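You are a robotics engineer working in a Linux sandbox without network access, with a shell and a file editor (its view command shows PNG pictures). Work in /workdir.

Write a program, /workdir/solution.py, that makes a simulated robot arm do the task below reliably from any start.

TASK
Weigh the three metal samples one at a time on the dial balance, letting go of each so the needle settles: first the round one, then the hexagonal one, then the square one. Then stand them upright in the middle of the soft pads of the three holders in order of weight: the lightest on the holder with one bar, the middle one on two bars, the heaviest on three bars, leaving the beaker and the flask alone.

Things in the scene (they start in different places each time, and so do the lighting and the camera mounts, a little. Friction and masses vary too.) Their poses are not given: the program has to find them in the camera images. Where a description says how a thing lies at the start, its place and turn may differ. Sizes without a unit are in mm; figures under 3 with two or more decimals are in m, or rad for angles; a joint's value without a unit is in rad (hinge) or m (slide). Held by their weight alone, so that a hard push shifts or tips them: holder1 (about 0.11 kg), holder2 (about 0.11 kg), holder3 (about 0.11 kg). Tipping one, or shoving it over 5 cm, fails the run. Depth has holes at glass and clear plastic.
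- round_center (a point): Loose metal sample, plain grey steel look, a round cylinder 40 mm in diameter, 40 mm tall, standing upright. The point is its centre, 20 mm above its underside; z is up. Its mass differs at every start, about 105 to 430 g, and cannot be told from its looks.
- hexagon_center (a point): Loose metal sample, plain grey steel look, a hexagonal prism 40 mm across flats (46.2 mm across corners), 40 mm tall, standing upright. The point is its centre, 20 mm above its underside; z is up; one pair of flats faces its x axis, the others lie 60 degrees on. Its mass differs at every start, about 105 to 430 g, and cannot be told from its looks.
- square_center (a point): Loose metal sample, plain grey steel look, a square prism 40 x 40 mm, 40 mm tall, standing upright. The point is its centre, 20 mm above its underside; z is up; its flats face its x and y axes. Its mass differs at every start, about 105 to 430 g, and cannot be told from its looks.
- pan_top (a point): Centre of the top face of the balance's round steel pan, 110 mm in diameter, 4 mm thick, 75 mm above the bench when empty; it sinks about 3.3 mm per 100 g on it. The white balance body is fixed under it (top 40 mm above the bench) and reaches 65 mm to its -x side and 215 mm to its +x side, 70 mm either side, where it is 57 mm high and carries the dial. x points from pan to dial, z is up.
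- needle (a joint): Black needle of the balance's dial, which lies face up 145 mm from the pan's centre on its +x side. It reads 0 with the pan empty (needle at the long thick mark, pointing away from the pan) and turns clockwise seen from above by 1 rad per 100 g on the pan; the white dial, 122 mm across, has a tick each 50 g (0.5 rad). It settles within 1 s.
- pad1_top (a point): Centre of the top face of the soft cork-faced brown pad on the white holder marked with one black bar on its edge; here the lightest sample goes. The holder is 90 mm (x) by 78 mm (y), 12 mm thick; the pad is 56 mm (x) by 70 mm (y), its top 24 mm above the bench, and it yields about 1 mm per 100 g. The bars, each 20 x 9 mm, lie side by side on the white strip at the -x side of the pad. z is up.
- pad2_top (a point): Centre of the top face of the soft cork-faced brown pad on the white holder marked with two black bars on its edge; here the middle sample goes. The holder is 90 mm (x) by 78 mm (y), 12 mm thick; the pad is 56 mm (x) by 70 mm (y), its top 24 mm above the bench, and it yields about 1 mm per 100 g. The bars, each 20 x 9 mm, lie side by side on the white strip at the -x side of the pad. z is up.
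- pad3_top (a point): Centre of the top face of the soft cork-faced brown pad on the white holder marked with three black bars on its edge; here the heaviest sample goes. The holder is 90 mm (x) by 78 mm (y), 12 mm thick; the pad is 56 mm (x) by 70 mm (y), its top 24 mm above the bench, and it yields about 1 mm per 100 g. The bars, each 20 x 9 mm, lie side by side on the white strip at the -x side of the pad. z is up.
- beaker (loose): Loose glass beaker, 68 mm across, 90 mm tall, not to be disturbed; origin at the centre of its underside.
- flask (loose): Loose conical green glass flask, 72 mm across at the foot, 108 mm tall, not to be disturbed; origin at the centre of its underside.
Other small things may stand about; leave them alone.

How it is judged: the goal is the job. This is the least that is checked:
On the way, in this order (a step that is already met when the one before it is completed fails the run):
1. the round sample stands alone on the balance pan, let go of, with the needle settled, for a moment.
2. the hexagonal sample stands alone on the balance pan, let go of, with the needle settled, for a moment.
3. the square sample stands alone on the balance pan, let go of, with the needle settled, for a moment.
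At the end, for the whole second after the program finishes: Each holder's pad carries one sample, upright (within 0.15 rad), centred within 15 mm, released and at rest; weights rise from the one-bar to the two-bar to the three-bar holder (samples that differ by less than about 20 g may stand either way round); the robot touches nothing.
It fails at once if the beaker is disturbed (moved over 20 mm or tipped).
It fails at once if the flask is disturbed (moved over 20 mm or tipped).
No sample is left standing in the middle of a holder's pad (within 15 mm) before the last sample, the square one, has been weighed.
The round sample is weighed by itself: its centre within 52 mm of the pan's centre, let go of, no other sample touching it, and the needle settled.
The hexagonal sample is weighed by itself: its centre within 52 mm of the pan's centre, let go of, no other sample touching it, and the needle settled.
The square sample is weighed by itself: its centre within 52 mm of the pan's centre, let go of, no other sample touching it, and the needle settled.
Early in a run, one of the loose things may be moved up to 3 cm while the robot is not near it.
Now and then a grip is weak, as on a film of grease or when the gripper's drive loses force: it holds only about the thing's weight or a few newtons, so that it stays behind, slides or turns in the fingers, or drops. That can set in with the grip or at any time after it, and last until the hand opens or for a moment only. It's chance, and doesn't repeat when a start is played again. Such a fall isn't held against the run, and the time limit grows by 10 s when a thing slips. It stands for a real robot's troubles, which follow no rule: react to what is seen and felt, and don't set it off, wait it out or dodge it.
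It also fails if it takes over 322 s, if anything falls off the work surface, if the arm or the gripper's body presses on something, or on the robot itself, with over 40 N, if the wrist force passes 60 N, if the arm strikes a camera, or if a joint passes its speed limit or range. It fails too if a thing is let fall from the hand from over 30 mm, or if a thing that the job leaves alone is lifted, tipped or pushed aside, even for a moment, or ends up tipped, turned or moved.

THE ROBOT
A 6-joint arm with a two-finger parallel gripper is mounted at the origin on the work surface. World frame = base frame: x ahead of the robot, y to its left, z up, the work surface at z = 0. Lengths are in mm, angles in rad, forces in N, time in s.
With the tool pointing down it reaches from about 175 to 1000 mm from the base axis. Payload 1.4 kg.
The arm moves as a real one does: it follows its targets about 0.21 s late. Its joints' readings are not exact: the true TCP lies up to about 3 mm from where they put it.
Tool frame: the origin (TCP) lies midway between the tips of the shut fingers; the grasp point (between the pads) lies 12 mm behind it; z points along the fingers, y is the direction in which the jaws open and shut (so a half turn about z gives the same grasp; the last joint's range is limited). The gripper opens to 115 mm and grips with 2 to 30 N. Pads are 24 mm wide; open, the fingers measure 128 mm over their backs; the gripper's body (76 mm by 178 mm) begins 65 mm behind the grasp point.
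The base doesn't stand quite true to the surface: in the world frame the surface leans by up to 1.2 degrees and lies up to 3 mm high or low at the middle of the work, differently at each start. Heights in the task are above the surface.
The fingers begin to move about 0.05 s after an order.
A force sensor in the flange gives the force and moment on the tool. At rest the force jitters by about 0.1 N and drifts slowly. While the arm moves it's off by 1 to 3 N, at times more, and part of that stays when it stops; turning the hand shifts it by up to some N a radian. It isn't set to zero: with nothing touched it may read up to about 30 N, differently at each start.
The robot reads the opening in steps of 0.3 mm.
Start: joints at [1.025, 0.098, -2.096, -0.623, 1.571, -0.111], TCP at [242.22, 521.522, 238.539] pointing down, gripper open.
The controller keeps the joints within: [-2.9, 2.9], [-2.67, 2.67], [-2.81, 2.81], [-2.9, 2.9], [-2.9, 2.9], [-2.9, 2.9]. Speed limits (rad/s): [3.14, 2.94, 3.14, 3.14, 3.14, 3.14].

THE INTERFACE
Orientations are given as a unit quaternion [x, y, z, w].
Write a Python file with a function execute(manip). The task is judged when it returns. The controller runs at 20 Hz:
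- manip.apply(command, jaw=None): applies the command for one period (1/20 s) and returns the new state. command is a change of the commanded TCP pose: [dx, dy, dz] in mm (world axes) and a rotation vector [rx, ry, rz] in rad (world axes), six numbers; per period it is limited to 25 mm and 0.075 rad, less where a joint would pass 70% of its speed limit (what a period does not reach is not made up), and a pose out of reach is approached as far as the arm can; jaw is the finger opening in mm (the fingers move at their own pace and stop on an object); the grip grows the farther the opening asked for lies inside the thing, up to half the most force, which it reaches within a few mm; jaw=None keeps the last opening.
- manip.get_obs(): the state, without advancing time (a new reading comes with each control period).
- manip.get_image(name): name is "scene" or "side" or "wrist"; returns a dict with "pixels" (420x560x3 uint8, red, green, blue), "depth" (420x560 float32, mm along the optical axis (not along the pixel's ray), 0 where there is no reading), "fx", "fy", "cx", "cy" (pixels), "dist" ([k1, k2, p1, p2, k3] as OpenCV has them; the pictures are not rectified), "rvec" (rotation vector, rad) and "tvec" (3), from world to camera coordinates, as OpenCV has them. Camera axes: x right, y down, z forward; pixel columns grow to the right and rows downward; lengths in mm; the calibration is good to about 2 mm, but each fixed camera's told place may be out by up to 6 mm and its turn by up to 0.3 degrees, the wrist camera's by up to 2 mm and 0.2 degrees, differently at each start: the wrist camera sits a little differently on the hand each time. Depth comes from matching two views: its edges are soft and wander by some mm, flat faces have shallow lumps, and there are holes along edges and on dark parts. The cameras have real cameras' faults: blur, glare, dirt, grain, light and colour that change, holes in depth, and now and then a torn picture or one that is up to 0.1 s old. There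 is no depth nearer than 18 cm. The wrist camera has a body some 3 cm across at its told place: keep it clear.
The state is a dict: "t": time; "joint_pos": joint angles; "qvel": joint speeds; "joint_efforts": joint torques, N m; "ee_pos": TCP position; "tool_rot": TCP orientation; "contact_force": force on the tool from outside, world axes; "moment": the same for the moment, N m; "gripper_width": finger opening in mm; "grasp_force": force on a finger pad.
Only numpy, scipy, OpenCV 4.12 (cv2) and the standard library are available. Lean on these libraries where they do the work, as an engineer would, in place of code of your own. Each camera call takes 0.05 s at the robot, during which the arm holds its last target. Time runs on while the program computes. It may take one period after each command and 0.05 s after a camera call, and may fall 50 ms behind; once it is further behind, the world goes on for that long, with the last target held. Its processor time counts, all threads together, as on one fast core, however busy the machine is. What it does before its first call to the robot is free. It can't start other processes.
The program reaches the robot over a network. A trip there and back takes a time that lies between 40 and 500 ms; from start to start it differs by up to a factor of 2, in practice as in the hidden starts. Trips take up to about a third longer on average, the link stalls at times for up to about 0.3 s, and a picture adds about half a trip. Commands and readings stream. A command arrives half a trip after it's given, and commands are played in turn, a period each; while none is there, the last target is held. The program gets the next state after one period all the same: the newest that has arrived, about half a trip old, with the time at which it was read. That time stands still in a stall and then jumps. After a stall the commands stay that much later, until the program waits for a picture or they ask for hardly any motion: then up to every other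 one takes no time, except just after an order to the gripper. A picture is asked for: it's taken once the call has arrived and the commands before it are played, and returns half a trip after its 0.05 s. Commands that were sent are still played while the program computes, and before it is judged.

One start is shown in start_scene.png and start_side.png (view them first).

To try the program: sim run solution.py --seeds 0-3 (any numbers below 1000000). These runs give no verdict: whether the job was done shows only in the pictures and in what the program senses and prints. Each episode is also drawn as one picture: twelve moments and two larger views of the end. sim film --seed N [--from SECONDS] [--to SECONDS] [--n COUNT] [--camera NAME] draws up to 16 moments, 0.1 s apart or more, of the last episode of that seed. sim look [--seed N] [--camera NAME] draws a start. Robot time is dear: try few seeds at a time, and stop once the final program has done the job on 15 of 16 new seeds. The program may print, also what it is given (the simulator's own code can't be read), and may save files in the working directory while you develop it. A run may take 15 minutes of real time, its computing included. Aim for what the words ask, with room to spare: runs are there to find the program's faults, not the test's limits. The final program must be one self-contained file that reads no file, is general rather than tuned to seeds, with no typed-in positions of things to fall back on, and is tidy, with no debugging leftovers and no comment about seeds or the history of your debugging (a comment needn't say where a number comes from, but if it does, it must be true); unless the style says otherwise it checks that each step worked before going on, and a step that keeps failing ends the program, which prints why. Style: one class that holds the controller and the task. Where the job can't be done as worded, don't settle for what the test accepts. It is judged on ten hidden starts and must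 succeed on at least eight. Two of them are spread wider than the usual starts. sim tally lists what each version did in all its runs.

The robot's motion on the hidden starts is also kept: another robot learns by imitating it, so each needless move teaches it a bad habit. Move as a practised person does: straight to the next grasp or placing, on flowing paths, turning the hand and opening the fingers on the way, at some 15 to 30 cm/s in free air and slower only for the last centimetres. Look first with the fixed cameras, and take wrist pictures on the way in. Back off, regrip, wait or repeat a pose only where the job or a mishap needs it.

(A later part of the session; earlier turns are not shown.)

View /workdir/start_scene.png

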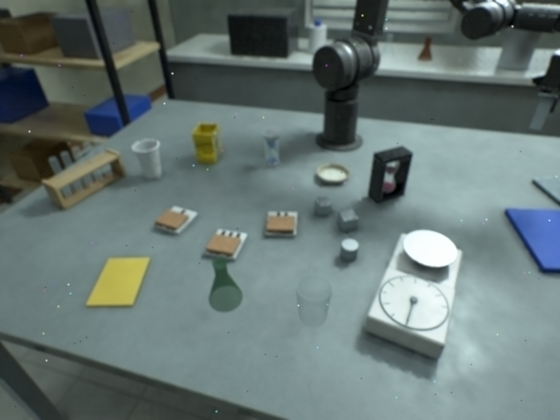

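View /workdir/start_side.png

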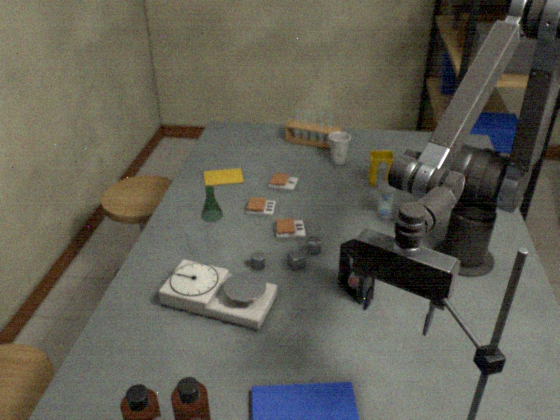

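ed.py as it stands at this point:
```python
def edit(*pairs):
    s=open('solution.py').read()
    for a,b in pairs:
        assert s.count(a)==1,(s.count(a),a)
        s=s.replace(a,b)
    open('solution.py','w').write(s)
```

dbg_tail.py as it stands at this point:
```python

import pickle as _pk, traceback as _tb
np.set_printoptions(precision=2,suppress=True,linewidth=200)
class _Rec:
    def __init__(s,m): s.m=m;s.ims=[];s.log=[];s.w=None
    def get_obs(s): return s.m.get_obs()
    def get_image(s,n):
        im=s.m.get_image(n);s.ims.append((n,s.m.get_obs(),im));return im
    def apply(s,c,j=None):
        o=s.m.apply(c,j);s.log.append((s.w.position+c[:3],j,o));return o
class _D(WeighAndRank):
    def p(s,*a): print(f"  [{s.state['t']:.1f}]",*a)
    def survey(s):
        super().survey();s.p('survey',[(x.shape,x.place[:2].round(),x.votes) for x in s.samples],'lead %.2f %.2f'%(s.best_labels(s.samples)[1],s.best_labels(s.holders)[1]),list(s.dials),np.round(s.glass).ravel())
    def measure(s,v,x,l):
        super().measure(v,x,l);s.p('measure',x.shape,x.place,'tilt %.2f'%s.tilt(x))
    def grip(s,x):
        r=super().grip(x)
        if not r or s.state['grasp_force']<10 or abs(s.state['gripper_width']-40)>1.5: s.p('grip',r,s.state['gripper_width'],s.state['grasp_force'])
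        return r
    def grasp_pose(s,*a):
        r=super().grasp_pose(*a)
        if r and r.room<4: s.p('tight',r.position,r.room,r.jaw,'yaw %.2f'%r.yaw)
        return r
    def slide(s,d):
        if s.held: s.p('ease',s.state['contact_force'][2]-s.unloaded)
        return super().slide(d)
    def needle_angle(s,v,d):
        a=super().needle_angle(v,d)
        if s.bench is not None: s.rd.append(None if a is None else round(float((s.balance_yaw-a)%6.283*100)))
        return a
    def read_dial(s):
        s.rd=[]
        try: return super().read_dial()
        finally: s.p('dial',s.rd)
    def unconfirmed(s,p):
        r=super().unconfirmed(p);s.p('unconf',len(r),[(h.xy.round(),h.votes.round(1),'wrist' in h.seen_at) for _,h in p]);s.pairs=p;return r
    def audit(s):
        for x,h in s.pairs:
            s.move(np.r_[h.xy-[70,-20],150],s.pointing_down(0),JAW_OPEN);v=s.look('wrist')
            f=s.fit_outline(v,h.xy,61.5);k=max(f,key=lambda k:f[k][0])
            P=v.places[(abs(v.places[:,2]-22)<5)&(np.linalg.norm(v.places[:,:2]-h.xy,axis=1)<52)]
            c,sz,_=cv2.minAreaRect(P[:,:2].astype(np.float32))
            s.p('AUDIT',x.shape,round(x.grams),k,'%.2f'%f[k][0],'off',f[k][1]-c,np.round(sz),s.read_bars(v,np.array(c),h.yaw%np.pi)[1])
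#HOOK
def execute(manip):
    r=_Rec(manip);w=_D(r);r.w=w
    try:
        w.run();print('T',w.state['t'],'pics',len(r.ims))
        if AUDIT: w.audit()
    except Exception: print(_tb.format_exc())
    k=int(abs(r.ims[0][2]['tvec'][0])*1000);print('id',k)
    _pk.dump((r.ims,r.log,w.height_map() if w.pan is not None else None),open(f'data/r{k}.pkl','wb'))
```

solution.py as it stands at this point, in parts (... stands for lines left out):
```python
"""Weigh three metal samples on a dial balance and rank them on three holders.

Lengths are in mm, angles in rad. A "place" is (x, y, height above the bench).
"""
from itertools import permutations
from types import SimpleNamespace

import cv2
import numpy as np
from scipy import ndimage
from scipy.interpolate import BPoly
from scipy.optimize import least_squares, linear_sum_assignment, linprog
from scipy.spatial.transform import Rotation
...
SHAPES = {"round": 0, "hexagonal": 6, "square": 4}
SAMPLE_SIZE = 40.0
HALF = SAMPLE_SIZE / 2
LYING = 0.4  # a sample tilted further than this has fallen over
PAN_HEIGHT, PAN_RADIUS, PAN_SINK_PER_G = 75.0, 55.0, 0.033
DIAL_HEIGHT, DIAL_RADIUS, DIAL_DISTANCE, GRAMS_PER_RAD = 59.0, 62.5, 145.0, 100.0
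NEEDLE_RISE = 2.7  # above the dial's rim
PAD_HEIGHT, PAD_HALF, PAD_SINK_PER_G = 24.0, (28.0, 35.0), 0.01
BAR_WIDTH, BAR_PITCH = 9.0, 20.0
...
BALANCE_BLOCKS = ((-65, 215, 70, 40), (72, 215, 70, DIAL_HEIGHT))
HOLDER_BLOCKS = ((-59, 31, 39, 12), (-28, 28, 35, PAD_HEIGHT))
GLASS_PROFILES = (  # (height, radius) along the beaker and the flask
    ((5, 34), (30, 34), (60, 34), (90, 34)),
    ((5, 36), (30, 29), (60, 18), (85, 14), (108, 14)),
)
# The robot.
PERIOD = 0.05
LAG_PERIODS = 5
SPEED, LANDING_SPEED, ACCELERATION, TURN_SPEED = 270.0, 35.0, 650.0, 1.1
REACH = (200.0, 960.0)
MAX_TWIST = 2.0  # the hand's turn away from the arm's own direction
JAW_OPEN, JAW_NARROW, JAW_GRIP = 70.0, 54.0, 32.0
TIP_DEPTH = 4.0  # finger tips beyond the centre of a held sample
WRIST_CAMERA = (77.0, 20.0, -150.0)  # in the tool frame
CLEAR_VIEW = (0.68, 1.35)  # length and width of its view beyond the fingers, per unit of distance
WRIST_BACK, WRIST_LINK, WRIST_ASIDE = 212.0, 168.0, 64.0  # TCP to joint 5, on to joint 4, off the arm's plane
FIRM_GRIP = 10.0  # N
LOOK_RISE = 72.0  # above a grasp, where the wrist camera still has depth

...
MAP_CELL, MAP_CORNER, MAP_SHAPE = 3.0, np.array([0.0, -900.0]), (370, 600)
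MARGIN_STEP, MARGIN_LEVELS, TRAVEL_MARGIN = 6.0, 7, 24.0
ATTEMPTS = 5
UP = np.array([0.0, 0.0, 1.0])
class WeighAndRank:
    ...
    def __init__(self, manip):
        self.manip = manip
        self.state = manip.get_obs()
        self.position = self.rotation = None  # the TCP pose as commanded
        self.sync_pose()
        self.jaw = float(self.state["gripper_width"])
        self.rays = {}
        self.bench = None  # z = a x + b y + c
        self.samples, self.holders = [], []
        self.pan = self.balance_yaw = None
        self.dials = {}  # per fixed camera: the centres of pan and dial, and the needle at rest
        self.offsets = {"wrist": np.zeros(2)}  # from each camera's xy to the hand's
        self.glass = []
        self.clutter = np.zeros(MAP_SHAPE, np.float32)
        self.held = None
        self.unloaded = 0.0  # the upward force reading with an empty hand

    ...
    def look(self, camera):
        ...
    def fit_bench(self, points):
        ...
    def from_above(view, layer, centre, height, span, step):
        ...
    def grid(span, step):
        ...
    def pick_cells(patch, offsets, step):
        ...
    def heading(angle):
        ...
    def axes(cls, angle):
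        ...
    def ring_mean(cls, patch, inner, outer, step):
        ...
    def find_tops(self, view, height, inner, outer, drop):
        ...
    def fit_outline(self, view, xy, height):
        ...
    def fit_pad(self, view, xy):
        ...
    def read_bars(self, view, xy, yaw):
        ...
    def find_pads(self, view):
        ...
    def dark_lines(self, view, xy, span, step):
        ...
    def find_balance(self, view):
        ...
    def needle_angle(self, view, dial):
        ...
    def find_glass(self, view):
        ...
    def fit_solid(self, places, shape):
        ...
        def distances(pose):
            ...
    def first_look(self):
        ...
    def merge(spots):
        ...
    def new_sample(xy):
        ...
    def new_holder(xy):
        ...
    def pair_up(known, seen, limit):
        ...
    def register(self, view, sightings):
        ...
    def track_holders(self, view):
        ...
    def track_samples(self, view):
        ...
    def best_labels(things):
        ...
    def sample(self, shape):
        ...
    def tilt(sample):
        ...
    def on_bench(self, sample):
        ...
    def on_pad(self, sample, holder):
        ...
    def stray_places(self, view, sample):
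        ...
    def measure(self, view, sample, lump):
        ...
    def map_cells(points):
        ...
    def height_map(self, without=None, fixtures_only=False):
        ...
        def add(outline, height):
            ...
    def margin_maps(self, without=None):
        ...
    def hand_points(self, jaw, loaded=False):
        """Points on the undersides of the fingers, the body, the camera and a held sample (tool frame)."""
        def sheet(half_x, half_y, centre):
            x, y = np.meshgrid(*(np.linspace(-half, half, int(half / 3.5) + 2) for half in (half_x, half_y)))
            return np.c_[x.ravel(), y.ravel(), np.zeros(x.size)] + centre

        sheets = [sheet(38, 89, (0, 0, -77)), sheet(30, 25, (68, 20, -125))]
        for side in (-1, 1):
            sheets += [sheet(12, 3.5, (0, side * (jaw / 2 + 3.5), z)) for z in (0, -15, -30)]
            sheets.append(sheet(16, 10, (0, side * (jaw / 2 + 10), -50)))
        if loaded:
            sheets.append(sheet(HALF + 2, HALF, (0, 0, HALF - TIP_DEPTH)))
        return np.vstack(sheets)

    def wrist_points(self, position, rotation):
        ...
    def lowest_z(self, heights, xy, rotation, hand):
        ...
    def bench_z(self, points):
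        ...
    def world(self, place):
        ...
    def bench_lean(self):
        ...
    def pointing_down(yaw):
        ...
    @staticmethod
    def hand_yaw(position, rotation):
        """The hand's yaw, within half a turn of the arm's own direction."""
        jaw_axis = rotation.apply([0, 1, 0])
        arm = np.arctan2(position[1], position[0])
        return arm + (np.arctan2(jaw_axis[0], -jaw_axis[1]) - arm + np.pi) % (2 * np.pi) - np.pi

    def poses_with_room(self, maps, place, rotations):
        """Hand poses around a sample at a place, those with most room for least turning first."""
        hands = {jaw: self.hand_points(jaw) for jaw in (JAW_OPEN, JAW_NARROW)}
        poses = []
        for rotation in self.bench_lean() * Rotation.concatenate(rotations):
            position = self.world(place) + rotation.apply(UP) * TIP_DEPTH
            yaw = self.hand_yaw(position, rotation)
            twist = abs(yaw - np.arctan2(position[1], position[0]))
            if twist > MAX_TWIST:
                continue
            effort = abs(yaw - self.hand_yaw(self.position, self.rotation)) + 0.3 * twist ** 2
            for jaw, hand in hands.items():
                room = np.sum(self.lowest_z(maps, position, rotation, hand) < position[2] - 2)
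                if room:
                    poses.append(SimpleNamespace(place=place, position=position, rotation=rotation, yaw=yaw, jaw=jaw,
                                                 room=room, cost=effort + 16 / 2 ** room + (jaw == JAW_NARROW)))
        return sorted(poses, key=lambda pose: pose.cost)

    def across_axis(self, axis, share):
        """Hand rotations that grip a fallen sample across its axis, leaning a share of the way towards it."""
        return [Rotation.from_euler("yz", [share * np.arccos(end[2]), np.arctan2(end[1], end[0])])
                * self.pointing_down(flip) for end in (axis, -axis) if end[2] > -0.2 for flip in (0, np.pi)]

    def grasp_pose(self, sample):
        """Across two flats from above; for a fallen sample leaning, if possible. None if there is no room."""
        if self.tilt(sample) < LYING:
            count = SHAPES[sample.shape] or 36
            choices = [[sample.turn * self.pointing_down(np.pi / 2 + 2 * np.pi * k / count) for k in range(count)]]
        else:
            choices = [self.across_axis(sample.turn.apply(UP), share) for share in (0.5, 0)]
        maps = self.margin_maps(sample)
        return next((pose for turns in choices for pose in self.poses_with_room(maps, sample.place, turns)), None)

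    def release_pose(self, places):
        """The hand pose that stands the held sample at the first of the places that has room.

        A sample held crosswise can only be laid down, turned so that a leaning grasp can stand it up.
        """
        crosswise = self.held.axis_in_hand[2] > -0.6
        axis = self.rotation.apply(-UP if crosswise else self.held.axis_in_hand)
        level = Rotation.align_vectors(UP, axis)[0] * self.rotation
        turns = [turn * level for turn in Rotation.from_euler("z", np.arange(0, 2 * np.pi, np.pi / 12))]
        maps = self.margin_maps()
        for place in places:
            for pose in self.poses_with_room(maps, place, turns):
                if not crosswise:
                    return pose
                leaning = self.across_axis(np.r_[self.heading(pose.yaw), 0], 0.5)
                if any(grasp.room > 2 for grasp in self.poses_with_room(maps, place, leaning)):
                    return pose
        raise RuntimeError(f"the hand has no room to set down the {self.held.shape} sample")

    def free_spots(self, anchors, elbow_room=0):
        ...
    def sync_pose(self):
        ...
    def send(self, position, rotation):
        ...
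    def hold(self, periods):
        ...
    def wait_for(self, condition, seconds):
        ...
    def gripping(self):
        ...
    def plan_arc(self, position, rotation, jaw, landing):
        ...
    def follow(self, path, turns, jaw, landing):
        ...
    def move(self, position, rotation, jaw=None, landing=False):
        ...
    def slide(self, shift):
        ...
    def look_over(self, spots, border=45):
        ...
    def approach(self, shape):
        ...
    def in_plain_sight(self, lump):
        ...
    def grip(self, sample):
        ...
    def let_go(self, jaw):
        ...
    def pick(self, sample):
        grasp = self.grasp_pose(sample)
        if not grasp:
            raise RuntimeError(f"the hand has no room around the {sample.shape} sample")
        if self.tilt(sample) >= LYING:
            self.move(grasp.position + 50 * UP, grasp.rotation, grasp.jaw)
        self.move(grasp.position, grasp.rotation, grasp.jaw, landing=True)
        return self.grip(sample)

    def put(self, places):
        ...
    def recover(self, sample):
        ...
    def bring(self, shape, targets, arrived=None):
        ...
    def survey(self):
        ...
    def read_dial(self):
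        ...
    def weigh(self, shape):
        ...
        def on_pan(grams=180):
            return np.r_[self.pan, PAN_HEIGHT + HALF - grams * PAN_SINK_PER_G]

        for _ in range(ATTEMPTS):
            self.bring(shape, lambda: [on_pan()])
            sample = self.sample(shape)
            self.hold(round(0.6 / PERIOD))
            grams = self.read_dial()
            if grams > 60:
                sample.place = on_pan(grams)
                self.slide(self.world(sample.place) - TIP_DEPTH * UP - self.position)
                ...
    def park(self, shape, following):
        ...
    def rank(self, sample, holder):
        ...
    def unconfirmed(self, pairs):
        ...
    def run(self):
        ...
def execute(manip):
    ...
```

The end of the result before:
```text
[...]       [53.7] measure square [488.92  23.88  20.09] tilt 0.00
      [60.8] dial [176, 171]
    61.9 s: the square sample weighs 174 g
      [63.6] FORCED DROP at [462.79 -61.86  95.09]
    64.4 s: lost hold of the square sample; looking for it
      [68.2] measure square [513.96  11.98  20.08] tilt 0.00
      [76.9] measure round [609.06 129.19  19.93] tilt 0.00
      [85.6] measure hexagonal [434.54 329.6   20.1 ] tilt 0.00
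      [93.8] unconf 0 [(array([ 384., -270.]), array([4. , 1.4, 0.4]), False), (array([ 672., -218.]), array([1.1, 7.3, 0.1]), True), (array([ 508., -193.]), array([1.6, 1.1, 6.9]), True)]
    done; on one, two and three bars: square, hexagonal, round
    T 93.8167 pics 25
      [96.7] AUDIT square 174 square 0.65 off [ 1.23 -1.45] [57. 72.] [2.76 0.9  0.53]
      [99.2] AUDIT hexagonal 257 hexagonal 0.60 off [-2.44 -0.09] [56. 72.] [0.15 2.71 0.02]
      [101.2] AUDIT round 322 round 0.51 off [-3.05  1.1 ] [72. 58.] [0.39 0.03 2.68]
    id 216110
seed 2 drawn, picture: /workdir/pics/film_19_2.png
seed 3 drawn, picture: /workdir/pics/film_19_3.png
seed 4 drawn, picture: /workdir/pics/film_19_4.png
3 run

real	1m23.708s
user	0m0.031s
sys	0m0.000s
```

```bash
cd /workdir; python3 - <<'E'
from ed import edit
s=open('solution.py').read()
edit(("TIP_DEPTH = 4.0  # finger tips beyond the centre of a held sample","TIP_DEPTHS = (4.0, -3.0)  # finger tips beyond a sample's centre: as a rule, and beside tall things"),
("from itertools import permutations","from itertools import permutations, product"),
(s[s.index("    def poses_with_room"):s.index("    def across_axis")],'''    def poses_with_room(self, maps, place, rotations, depths):
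        """Hand poses around a sample at a place, those with most room for least turning first."""
        hands = {jaw: self.hand_points(jaw) for jaw in (JAW_OPEN, JAW_NARROW)}
        poses = []
        for rotation, depth in product(self.bench_lean() * Rotation.concatenate(rotations), depths):
            position = self.world(place) + rotation.apply(UP) * depth
            yaw = self.hand_yaw(position, rotation)
            twist = abs(yaw - np.arctan2(position[1], position[0]))
            if twist > MAX_TWIST:
                continue
            effort = abs(yaw - self.hand_yaw(self.position, self.rotation)) + 0.3 * twist ** 2
            for jaw, hand in hands.items():
                room = np.sum(self.lowest_z(maps, position, rotation, hand) < position[2] - 2)
                if room:
                    cost = effort + 16 / 2 ** room + (jaw == JAW_NARROW) + 2 * (depth != depths[0])
                    poses.append(SimpleNamespace(place=place, position=position, rotation=rotation, yaw=yaw,
                                                 jaw=jaw, depth=depth, room=room, cost=cost))
        return sorted(poses, key=lambda pose: pose.cost)

'''),
("""        if self.tilt(sample) < LYING:
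            count = SHAPES[sample.shape] or 36
            choices = [[sample.turn * self.pointing_down(np.pi / 2 + 2 * np.pi * k / count) for k in range(count)]]
        else:
            choices = [self.across_axis(sample.turn.apply(UP), share) for share in (0.5, 0)]
        maps = self.margin_maps(sample)
        return next((pose for turns in choices for pose in self.poses_with_room(maps, sample.place, turns)), None)
""","""        maps = self.margin_maps(sample)
        if self.tilt(sample) < LYING:
            count = SHAPES[sample.shape] or 24
            turns = [sample.turn * self.pointing_down(np.pi / 2 + 2 * np.pi * k / count) for k in range(count)]
            poses = self.poses_with_room(maps, sample.place, turns, TIP_DEPTHS)
        else:
            leaning, plumb = (self.across_axis(sample.turn.apply(UP), share) for share in (0.5, 0))
            poses = (self.poses_with_room(maps, sample.place, leaning, TIP_DEPTHS[:1])
                     or self.poses_with_room(maps, sample.place, plumb, TIP_DEPTHS[:1]))
        return poses[0] if poses else None
"""),
("self.poses_with_room(maps, place, turns):","self.poses_with_room(maps, place, turns, [self.tip_depth]):"),
("self.poses_with_room(maps, place, leaning))","self.poses_with_room(maps, place, leaning, TIP_DEPTHS[:1]))"),
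("HALF - TIP_DEPTH)","HALF - self.tip_depth)"),
("- TIP_DEPTH * UP","- self.tip_depth * UP"),
("        self.unloaded = 0.0","        self.tip_depth = TIP_DEPTHS[0]\n        self.unloaded = 0.0"),
("        return self.grip(sample)","        self.tip_depth = grasp.depth\n        return self.grip(sample)"),
("sheet(16, 10, (0, side * (jaw / 2 + 10), -50))","sheet(16, 6, (0, side * (jaw / 2 + 6), -50))"),
)
d=open('dbg_tail.py').read()
d=d.replace("if r and r.room<4: s.p('tight',r.position,r.room,r.jaw,","if r and (r.room<4 or r.depth<0): s.p('tight',r.position,r.room,r.jaw,r.depth,")
d=d.replace("super().measure(v,x,l);s.p(","lost=x.lost;super().measure(v,x,l)\n        if lost or s.tilt(x)>0 or abs(x.place[2]-20)>1: s.p(")
d=d.replace("finally: s.p('dial',s.rd)","finally:\n            if len(s.rd)>2 or abs(s.rd[0]-s.rd[1])>4: s.p('dial',s.rd)")
d=d.replace("[(x.shape,x.place[:2].round(),x.votes) for x in s.samples]","*[x.shape[0]+str(x.place[:2].round())+str(x.votes) for x in s.samples]").replace("[(h.xy.round(),h.votes.round(1),'wrist' in h.seen_at) for _,h in p]","['wrist' in h.seen_at for _,h in p]")
open('dbg_tail.py','w').write(d)
E
(cat solution.py dbg_tail.py; echo AUDIT=True) > dbg.py; time sim run dbg.py --seeds 5-12
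```

```text
seed 5: ran (86.81 s, 2.14 s of it while the program computed)
  peaks (forces smoothed over 0.04 s; joint_speed as a share of its limit): {'wrist_N': 6.7, 'joint_speed': 0.37}
  printed:
      [5.2] survey s[538. 124.][0.38 0.37 0.63] h[442. 123.][0.48 0.54 0.33] r[531.  -0.][0.56 0.37 0.28] lead 0.25 3.15 ['scene', 'side'] [ 744.   55.  814. -130.]
    17.2 s: the round sample weighs 364 g
    26.4 s: lost hold of the hexagonal sample; looking for it
      [28.9] measure hexagonal [446.1  131.58  19.98] tilt 0.00
    38.3 s: the hexagonal sample weighs 206 g
    52.8 s: the square sample weighs 152 g
      [77.5] unconf 0 [False, True, False]
    done; on one, two and three bars: square, hexagonal, round
    T 77.5417 pics 18
      [80.0] AUDIT square 152 square 0.63 off [-0.15 -2.1 ] [57. 72.] [2.89 0.19 0.48]
      [82.5] AUDIT hexagonal 206 hexagonal 0.59 off [-4.05  1.94] [58. 72.] [0.59 2.82 0.48]
      [85.1] AUDIT round 364 round 0.46 off [-0.62 -0.35] [57. 71.] [0.38 0.03 2.75]
    id 264382
seed 6: ran (69.55 s, 2.0 s of it while the program computed)
  peaks (forces smoothed over 0.04 s; joint_speed as a share of its limit): {'wrist_N': 7.12, 'joint_speed': 0.31}
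  printed:
      [4.4] survey s[444. 168.][0.34 0.35 0.67] h[484. 102.][0.52 0.59 0.34] r[568.  57.][0.65 0.41 0.31] lead 0.31 2.81 ['scene', 'side'] [ 729.   88.  819. -132.]
    14.7 s: the round sample weighs 193 g
    27.8 s: the hexagonal sample weighs 394 g
      [39.3] dial [224, 218]
    40.4 s: the square sample weighs 221 g
      [61.6] unconf 0 [False, False, False]
    done; on one, two and three bars: round, square, hexagonal
    T 61.5583 pics 15
      [63.6] AUDIT round 193 round 0.58 off [-1.74 -1.62] [57. 72.] [2.72 0.21 0.25]
      [65.6] AUDIT square 221 square 0.68 off [-0.51 -1.61] [60. 72.] [0.51 2.69 0.05]
      [67.9] AUDIT hexagonal 394 hexagonal 0.62 off [-0.81 -1.62] [71. 56.] [0.17 0.   2.63]
    id 226084
seed 7: ran (78.2 s, 1.97 s of it while the program computed)
  peaks (forces smoothed over 0.04 s; joint_speed as a share of its limit): {'wrist_N': 6.54, 'joint_speed': 0.22}
  printed:
      [5.2] survey s[504. 154.][0.37 0.36 0.7 ] h[609.  -1.][0.5  0.57 0.34] r[512.  40.][0.59 0.38 0.3 ] lead 0.29 2.69 ['scene', 'side'] [ 762.   30.  787. -155.]
    16.9 s: the round sample weighs 104 g
    31.8 s: the hexagonal sample weighs 372 g
    46.0 s: the square sample weighs 152 g
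      [69.8] unconf 0 [True, False, False]
    done; on one, two and three bars: round, square, hexagonal
    T 69.75 pics 15
      [72.4] AUDIT round 104 round 0.53 off [-1.38  1.86] [71. 57.] [1.65 0.1  0.32]
      [74.4] AUDIT square 152 square 0.67 off [-2.67 -3.2 ] [71. 57.] [0.26 1.86 0.01]
      [76.5] AUDIT hexagonal 372 round 0.52 off [-1.84  1.42] [70. 62.] [0.41 0.02 2.05]
    id 253116
seed 8: ran (81.22 s, 2.07 s of it while the program computed)
  peaks (forces smoothed over 0.04 s; joint_speed as a share of its limit): {'wrist_N': 6.89, 'joint_speed': 0.23}
  printed:
      [5.7] survey s[477.  90.][0.34 0.38 0.71] h[608.  32.][0.59 0.65 0.4 ] r[466. -72.][0.6 0.4 0.3] lead 0.26 1.90 ['scene', 'side'] [ 780.    6.  765. -104.]
    18.1 s: the round sample weighs 339 g
      [23.9] measure hexagonal [609.4   33.84  19.82] tilt 0.00
    33.3 s: the hexagonal sample weighs 387 g
    48.1 s: the square sample weighs 120 g
      [64.5] measure hexagonal [565.1   72.38  19.81] tilt 0.00
      [72.5] unconf 0 [False, False, False]
    done; on one, two and three bars: square, round, hexagonal
    T 72.55 pics 16
      [75.1] AUDIT square 120 square 0.69 off [ 1.18 -1.01] [58. 72.] [0.   0.   0.04]
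      [77.2] AUDIT round 339 round 0.47 off [-1.98  1.83] [71. 57.] [0.88 2.82 1.01]
      [79.5] AUDIT hexagonal 387 round 0.53 off [-2.47  1.61] [57. 71.] [0.37 0.2  2.78]
    id 250645
seed 9: ran (75.67 s, 1.87 s of it while the program computed)
  peaks (forces smoothed over 0.04 s; joint_speed as a share of its limit): {'wrist_N': 6.91, 'joint_speed': 0.33}
  printed:
      [5.1] survey s[630.  71.][0.34 0.35 0.69] h[472.  14.][0.58 0.64 0.35] r[421. 138.][0.59 0.37 0.27] lead 0.28 3.77 ['scene', 'side'] [ 763.   45.  803. -125.]
    16.4 s: the round sample weighs 145 g
    30.7 s: the hexagonal sample weighs 417 g
    46.1 s: the square sample weighs 147 g
      [59.9] measure hexagonal [553.25 114.2   19.82] tilt 0.00
      [67.3] unconf 0 [True, True, False]
    done; on one, two and three bars: round, square, hexagonal
    T 67.2667 pics 15
      [69.8] AUDIT round 145 round 0.50 off [-0.76  9.06] [71. 57.] [2.86 0.24 0.49]
      [72.0] AUDIT square 147 square 0.66 off [-0.98  0.55] [58. 71.] [0.31 2.81 0.18]
      [74.0] AUDIT hexagonal 417 hexagonal 0.57 off [-2.68  2.1 ] [57. 70.] [0.44 0.05 2.75]
    id 244780
seed 10: ran (70.53 s, 1.89 s of it while the program computed)
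  peaks (forces smoothed over 0.04 s; joint_speed as a share of its limit): {'wrist_N': 6.95, 'joint_speed': 0.34}
  printed:
      [4.8] survey s[528.  -1.][0.41 0.39 0.67] h[580. 152.][0.48 0.6  0.34] r[480. -79.][0.53 0.37 0.26] lead 0.27 2.63 ['scene', 'side'] [774.  89. 784. -96.]
    15.7 s: the round sample weighs 183 g
      [20.9] measure hexagonal [580.36 152.53  19.79] tilt 0.00
      [27.6] dial [228, 222]
    28.6 s: the hexagonal sample weighs 225 g
      [34.2] measure square [528.81  -1.94  19.86] tilt 0.00
    42.4 s: the square sample weighs 309 g
      [48.8] measure hexagonal [591.15 -64.99  19.75] tilt 0.00
      [63.2] unconf 0 [True, False, False]
    done; on one, two and three bars: round, hexagonal, square
    T 63.1667 pics 15
      [64.8] AUDIT round 183 round 0.48 off [-1.63  0.23] [58. 71.] [2.83 0.19 0.51]
      [67.0] AUDIT hexagonal 225 hexagonal 0.56 off [-0.93  0.14] [71. 57.] [0.35 2.74 0.24]
      [68.9] AUDIT square 309 square 0.56 off [-2.4   0.31] [62. 71.] [0.41 0.64 2.73]
    id 248072
seed 11: ran (77.31 s, 2.07 s of it while the program computed)
  peaks (forces smoothed over 0.04 s; joint_speed as a share of its limit): {'wrist_N': 6.35, 'joint_speed': 0.3}
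  printed:
      [4.8] survey h[518. 111.][0.51 0.58 0.34] s[584.   3.][0.4  0.36 0.63] r[674. -39.][0.61 0.36 0.25] lead 0.32 2.60 ['scene', 'side'] [ 778.   58.  743. -142.]
      [4.8] tight [673.87 -38.69  16.69] 3 70.0 4.0 yaw -0.00
      [8.1] tight [676.22 -38.99  23.46] 6 70.0 -3.0 yaw -0.26
    16.4 s: the round sample weighs 170 g
    17.5 s: lost hold of the round sample; looking for it
      [19.7] measure round [536.05 281.72  89.06] tilt 0.00
    35.2 s: the hexagonal sample weighs 396 g
      [40.0] measure square [586.12   3.32  19.87] tilt 0.00
    48.1 s: the square sample weighs 173 g
      [69.3] unconf 0 [False, True, False]
    done; on one, two and three bars: round, square, hexagonal
    T 69.275 pics 17
      [71.4] AUDIT round 170 round 0.49 off [-1.63 -1.5 ] [72. 57.] [2.83 0.24 0.53]
      [73.3] AUDIT square 173 square 0.64 off [-1.11 -0.88] [57. 72.] [0.2  2.77 0.07]
      [75.7] AUDIT hexagonal 396 round 0.58 off [-0.19 -2.99] [70. 57.] [0.47 0.01 2.73]
    id 250492
seed 12: ran (72.55 s, 2.01 s of it while the program computed)
  peaks (forces smoothed over 0.04 s; joint_speed as a share of its limit): {'wrist_N': 6.72, 'joint_speed': 0.31}
  printed:
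      [4.9] survey s[617. -50.][0.36 0.37 0.69] h[652.  88.][0.57 0.61 0.35] r[574. 142.][0.62 0.39 0.28] lead 0.28 2.98 ['scene', 'side'] [ 749.   62.  769. -158.]
    15.0 s: the round sample weighs 111 g
      [20.3] tight [652.37  88.37  18.96] 3 70.0 4.0 yaw -0.57
    28.7 s: the hexagonal sample weighs 412 g
    42.7 s: the square sample weighs 149 g
      [65.2] unconf 0 [True, False, False]
    done; on one, two and three bars: round, square, hexagonal
    T 65.15 pics 17
      [67.1] AUDIT round 111 round 0.55 off [-2.49  0.72] [58. 72.] [2.85 0.15 0.53]
      [68.9] AUDIT square 149 square 0.67 off [ 0.95 -0.51] [72. 58.] [0.2  2.8  0.03]
      [71.0] AUDIT hexagonal 412 hexagonal 0.58 off [ 1.39 -0.63] [71. 57.] [0.41 0.07 2.76]
    id 280199
seed 5 drawn, picture: /workdir/pics/film_27_5.png
seed 6 drawn, picture: /workdir/pics/film_27_6.png
seed 7 drawn, picture: /workdir/pics/film_27_7.png
seed 8 drawn, picture: /workdir/pics/film_27_8.png
seed 9 drawn, picture: /workdir/pics/film_27_9.png
seed 10 drawn, picture: /workdir/pics/film_27_10.png
seed 11 drawn, picture: /workdir/pics/film_27_11.png
seed 12 drawn, picture: /workdir/pics/film_27_12.png
8 run

real	1m53.228s
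user	0m0.026s
sys	0m0.000s
```

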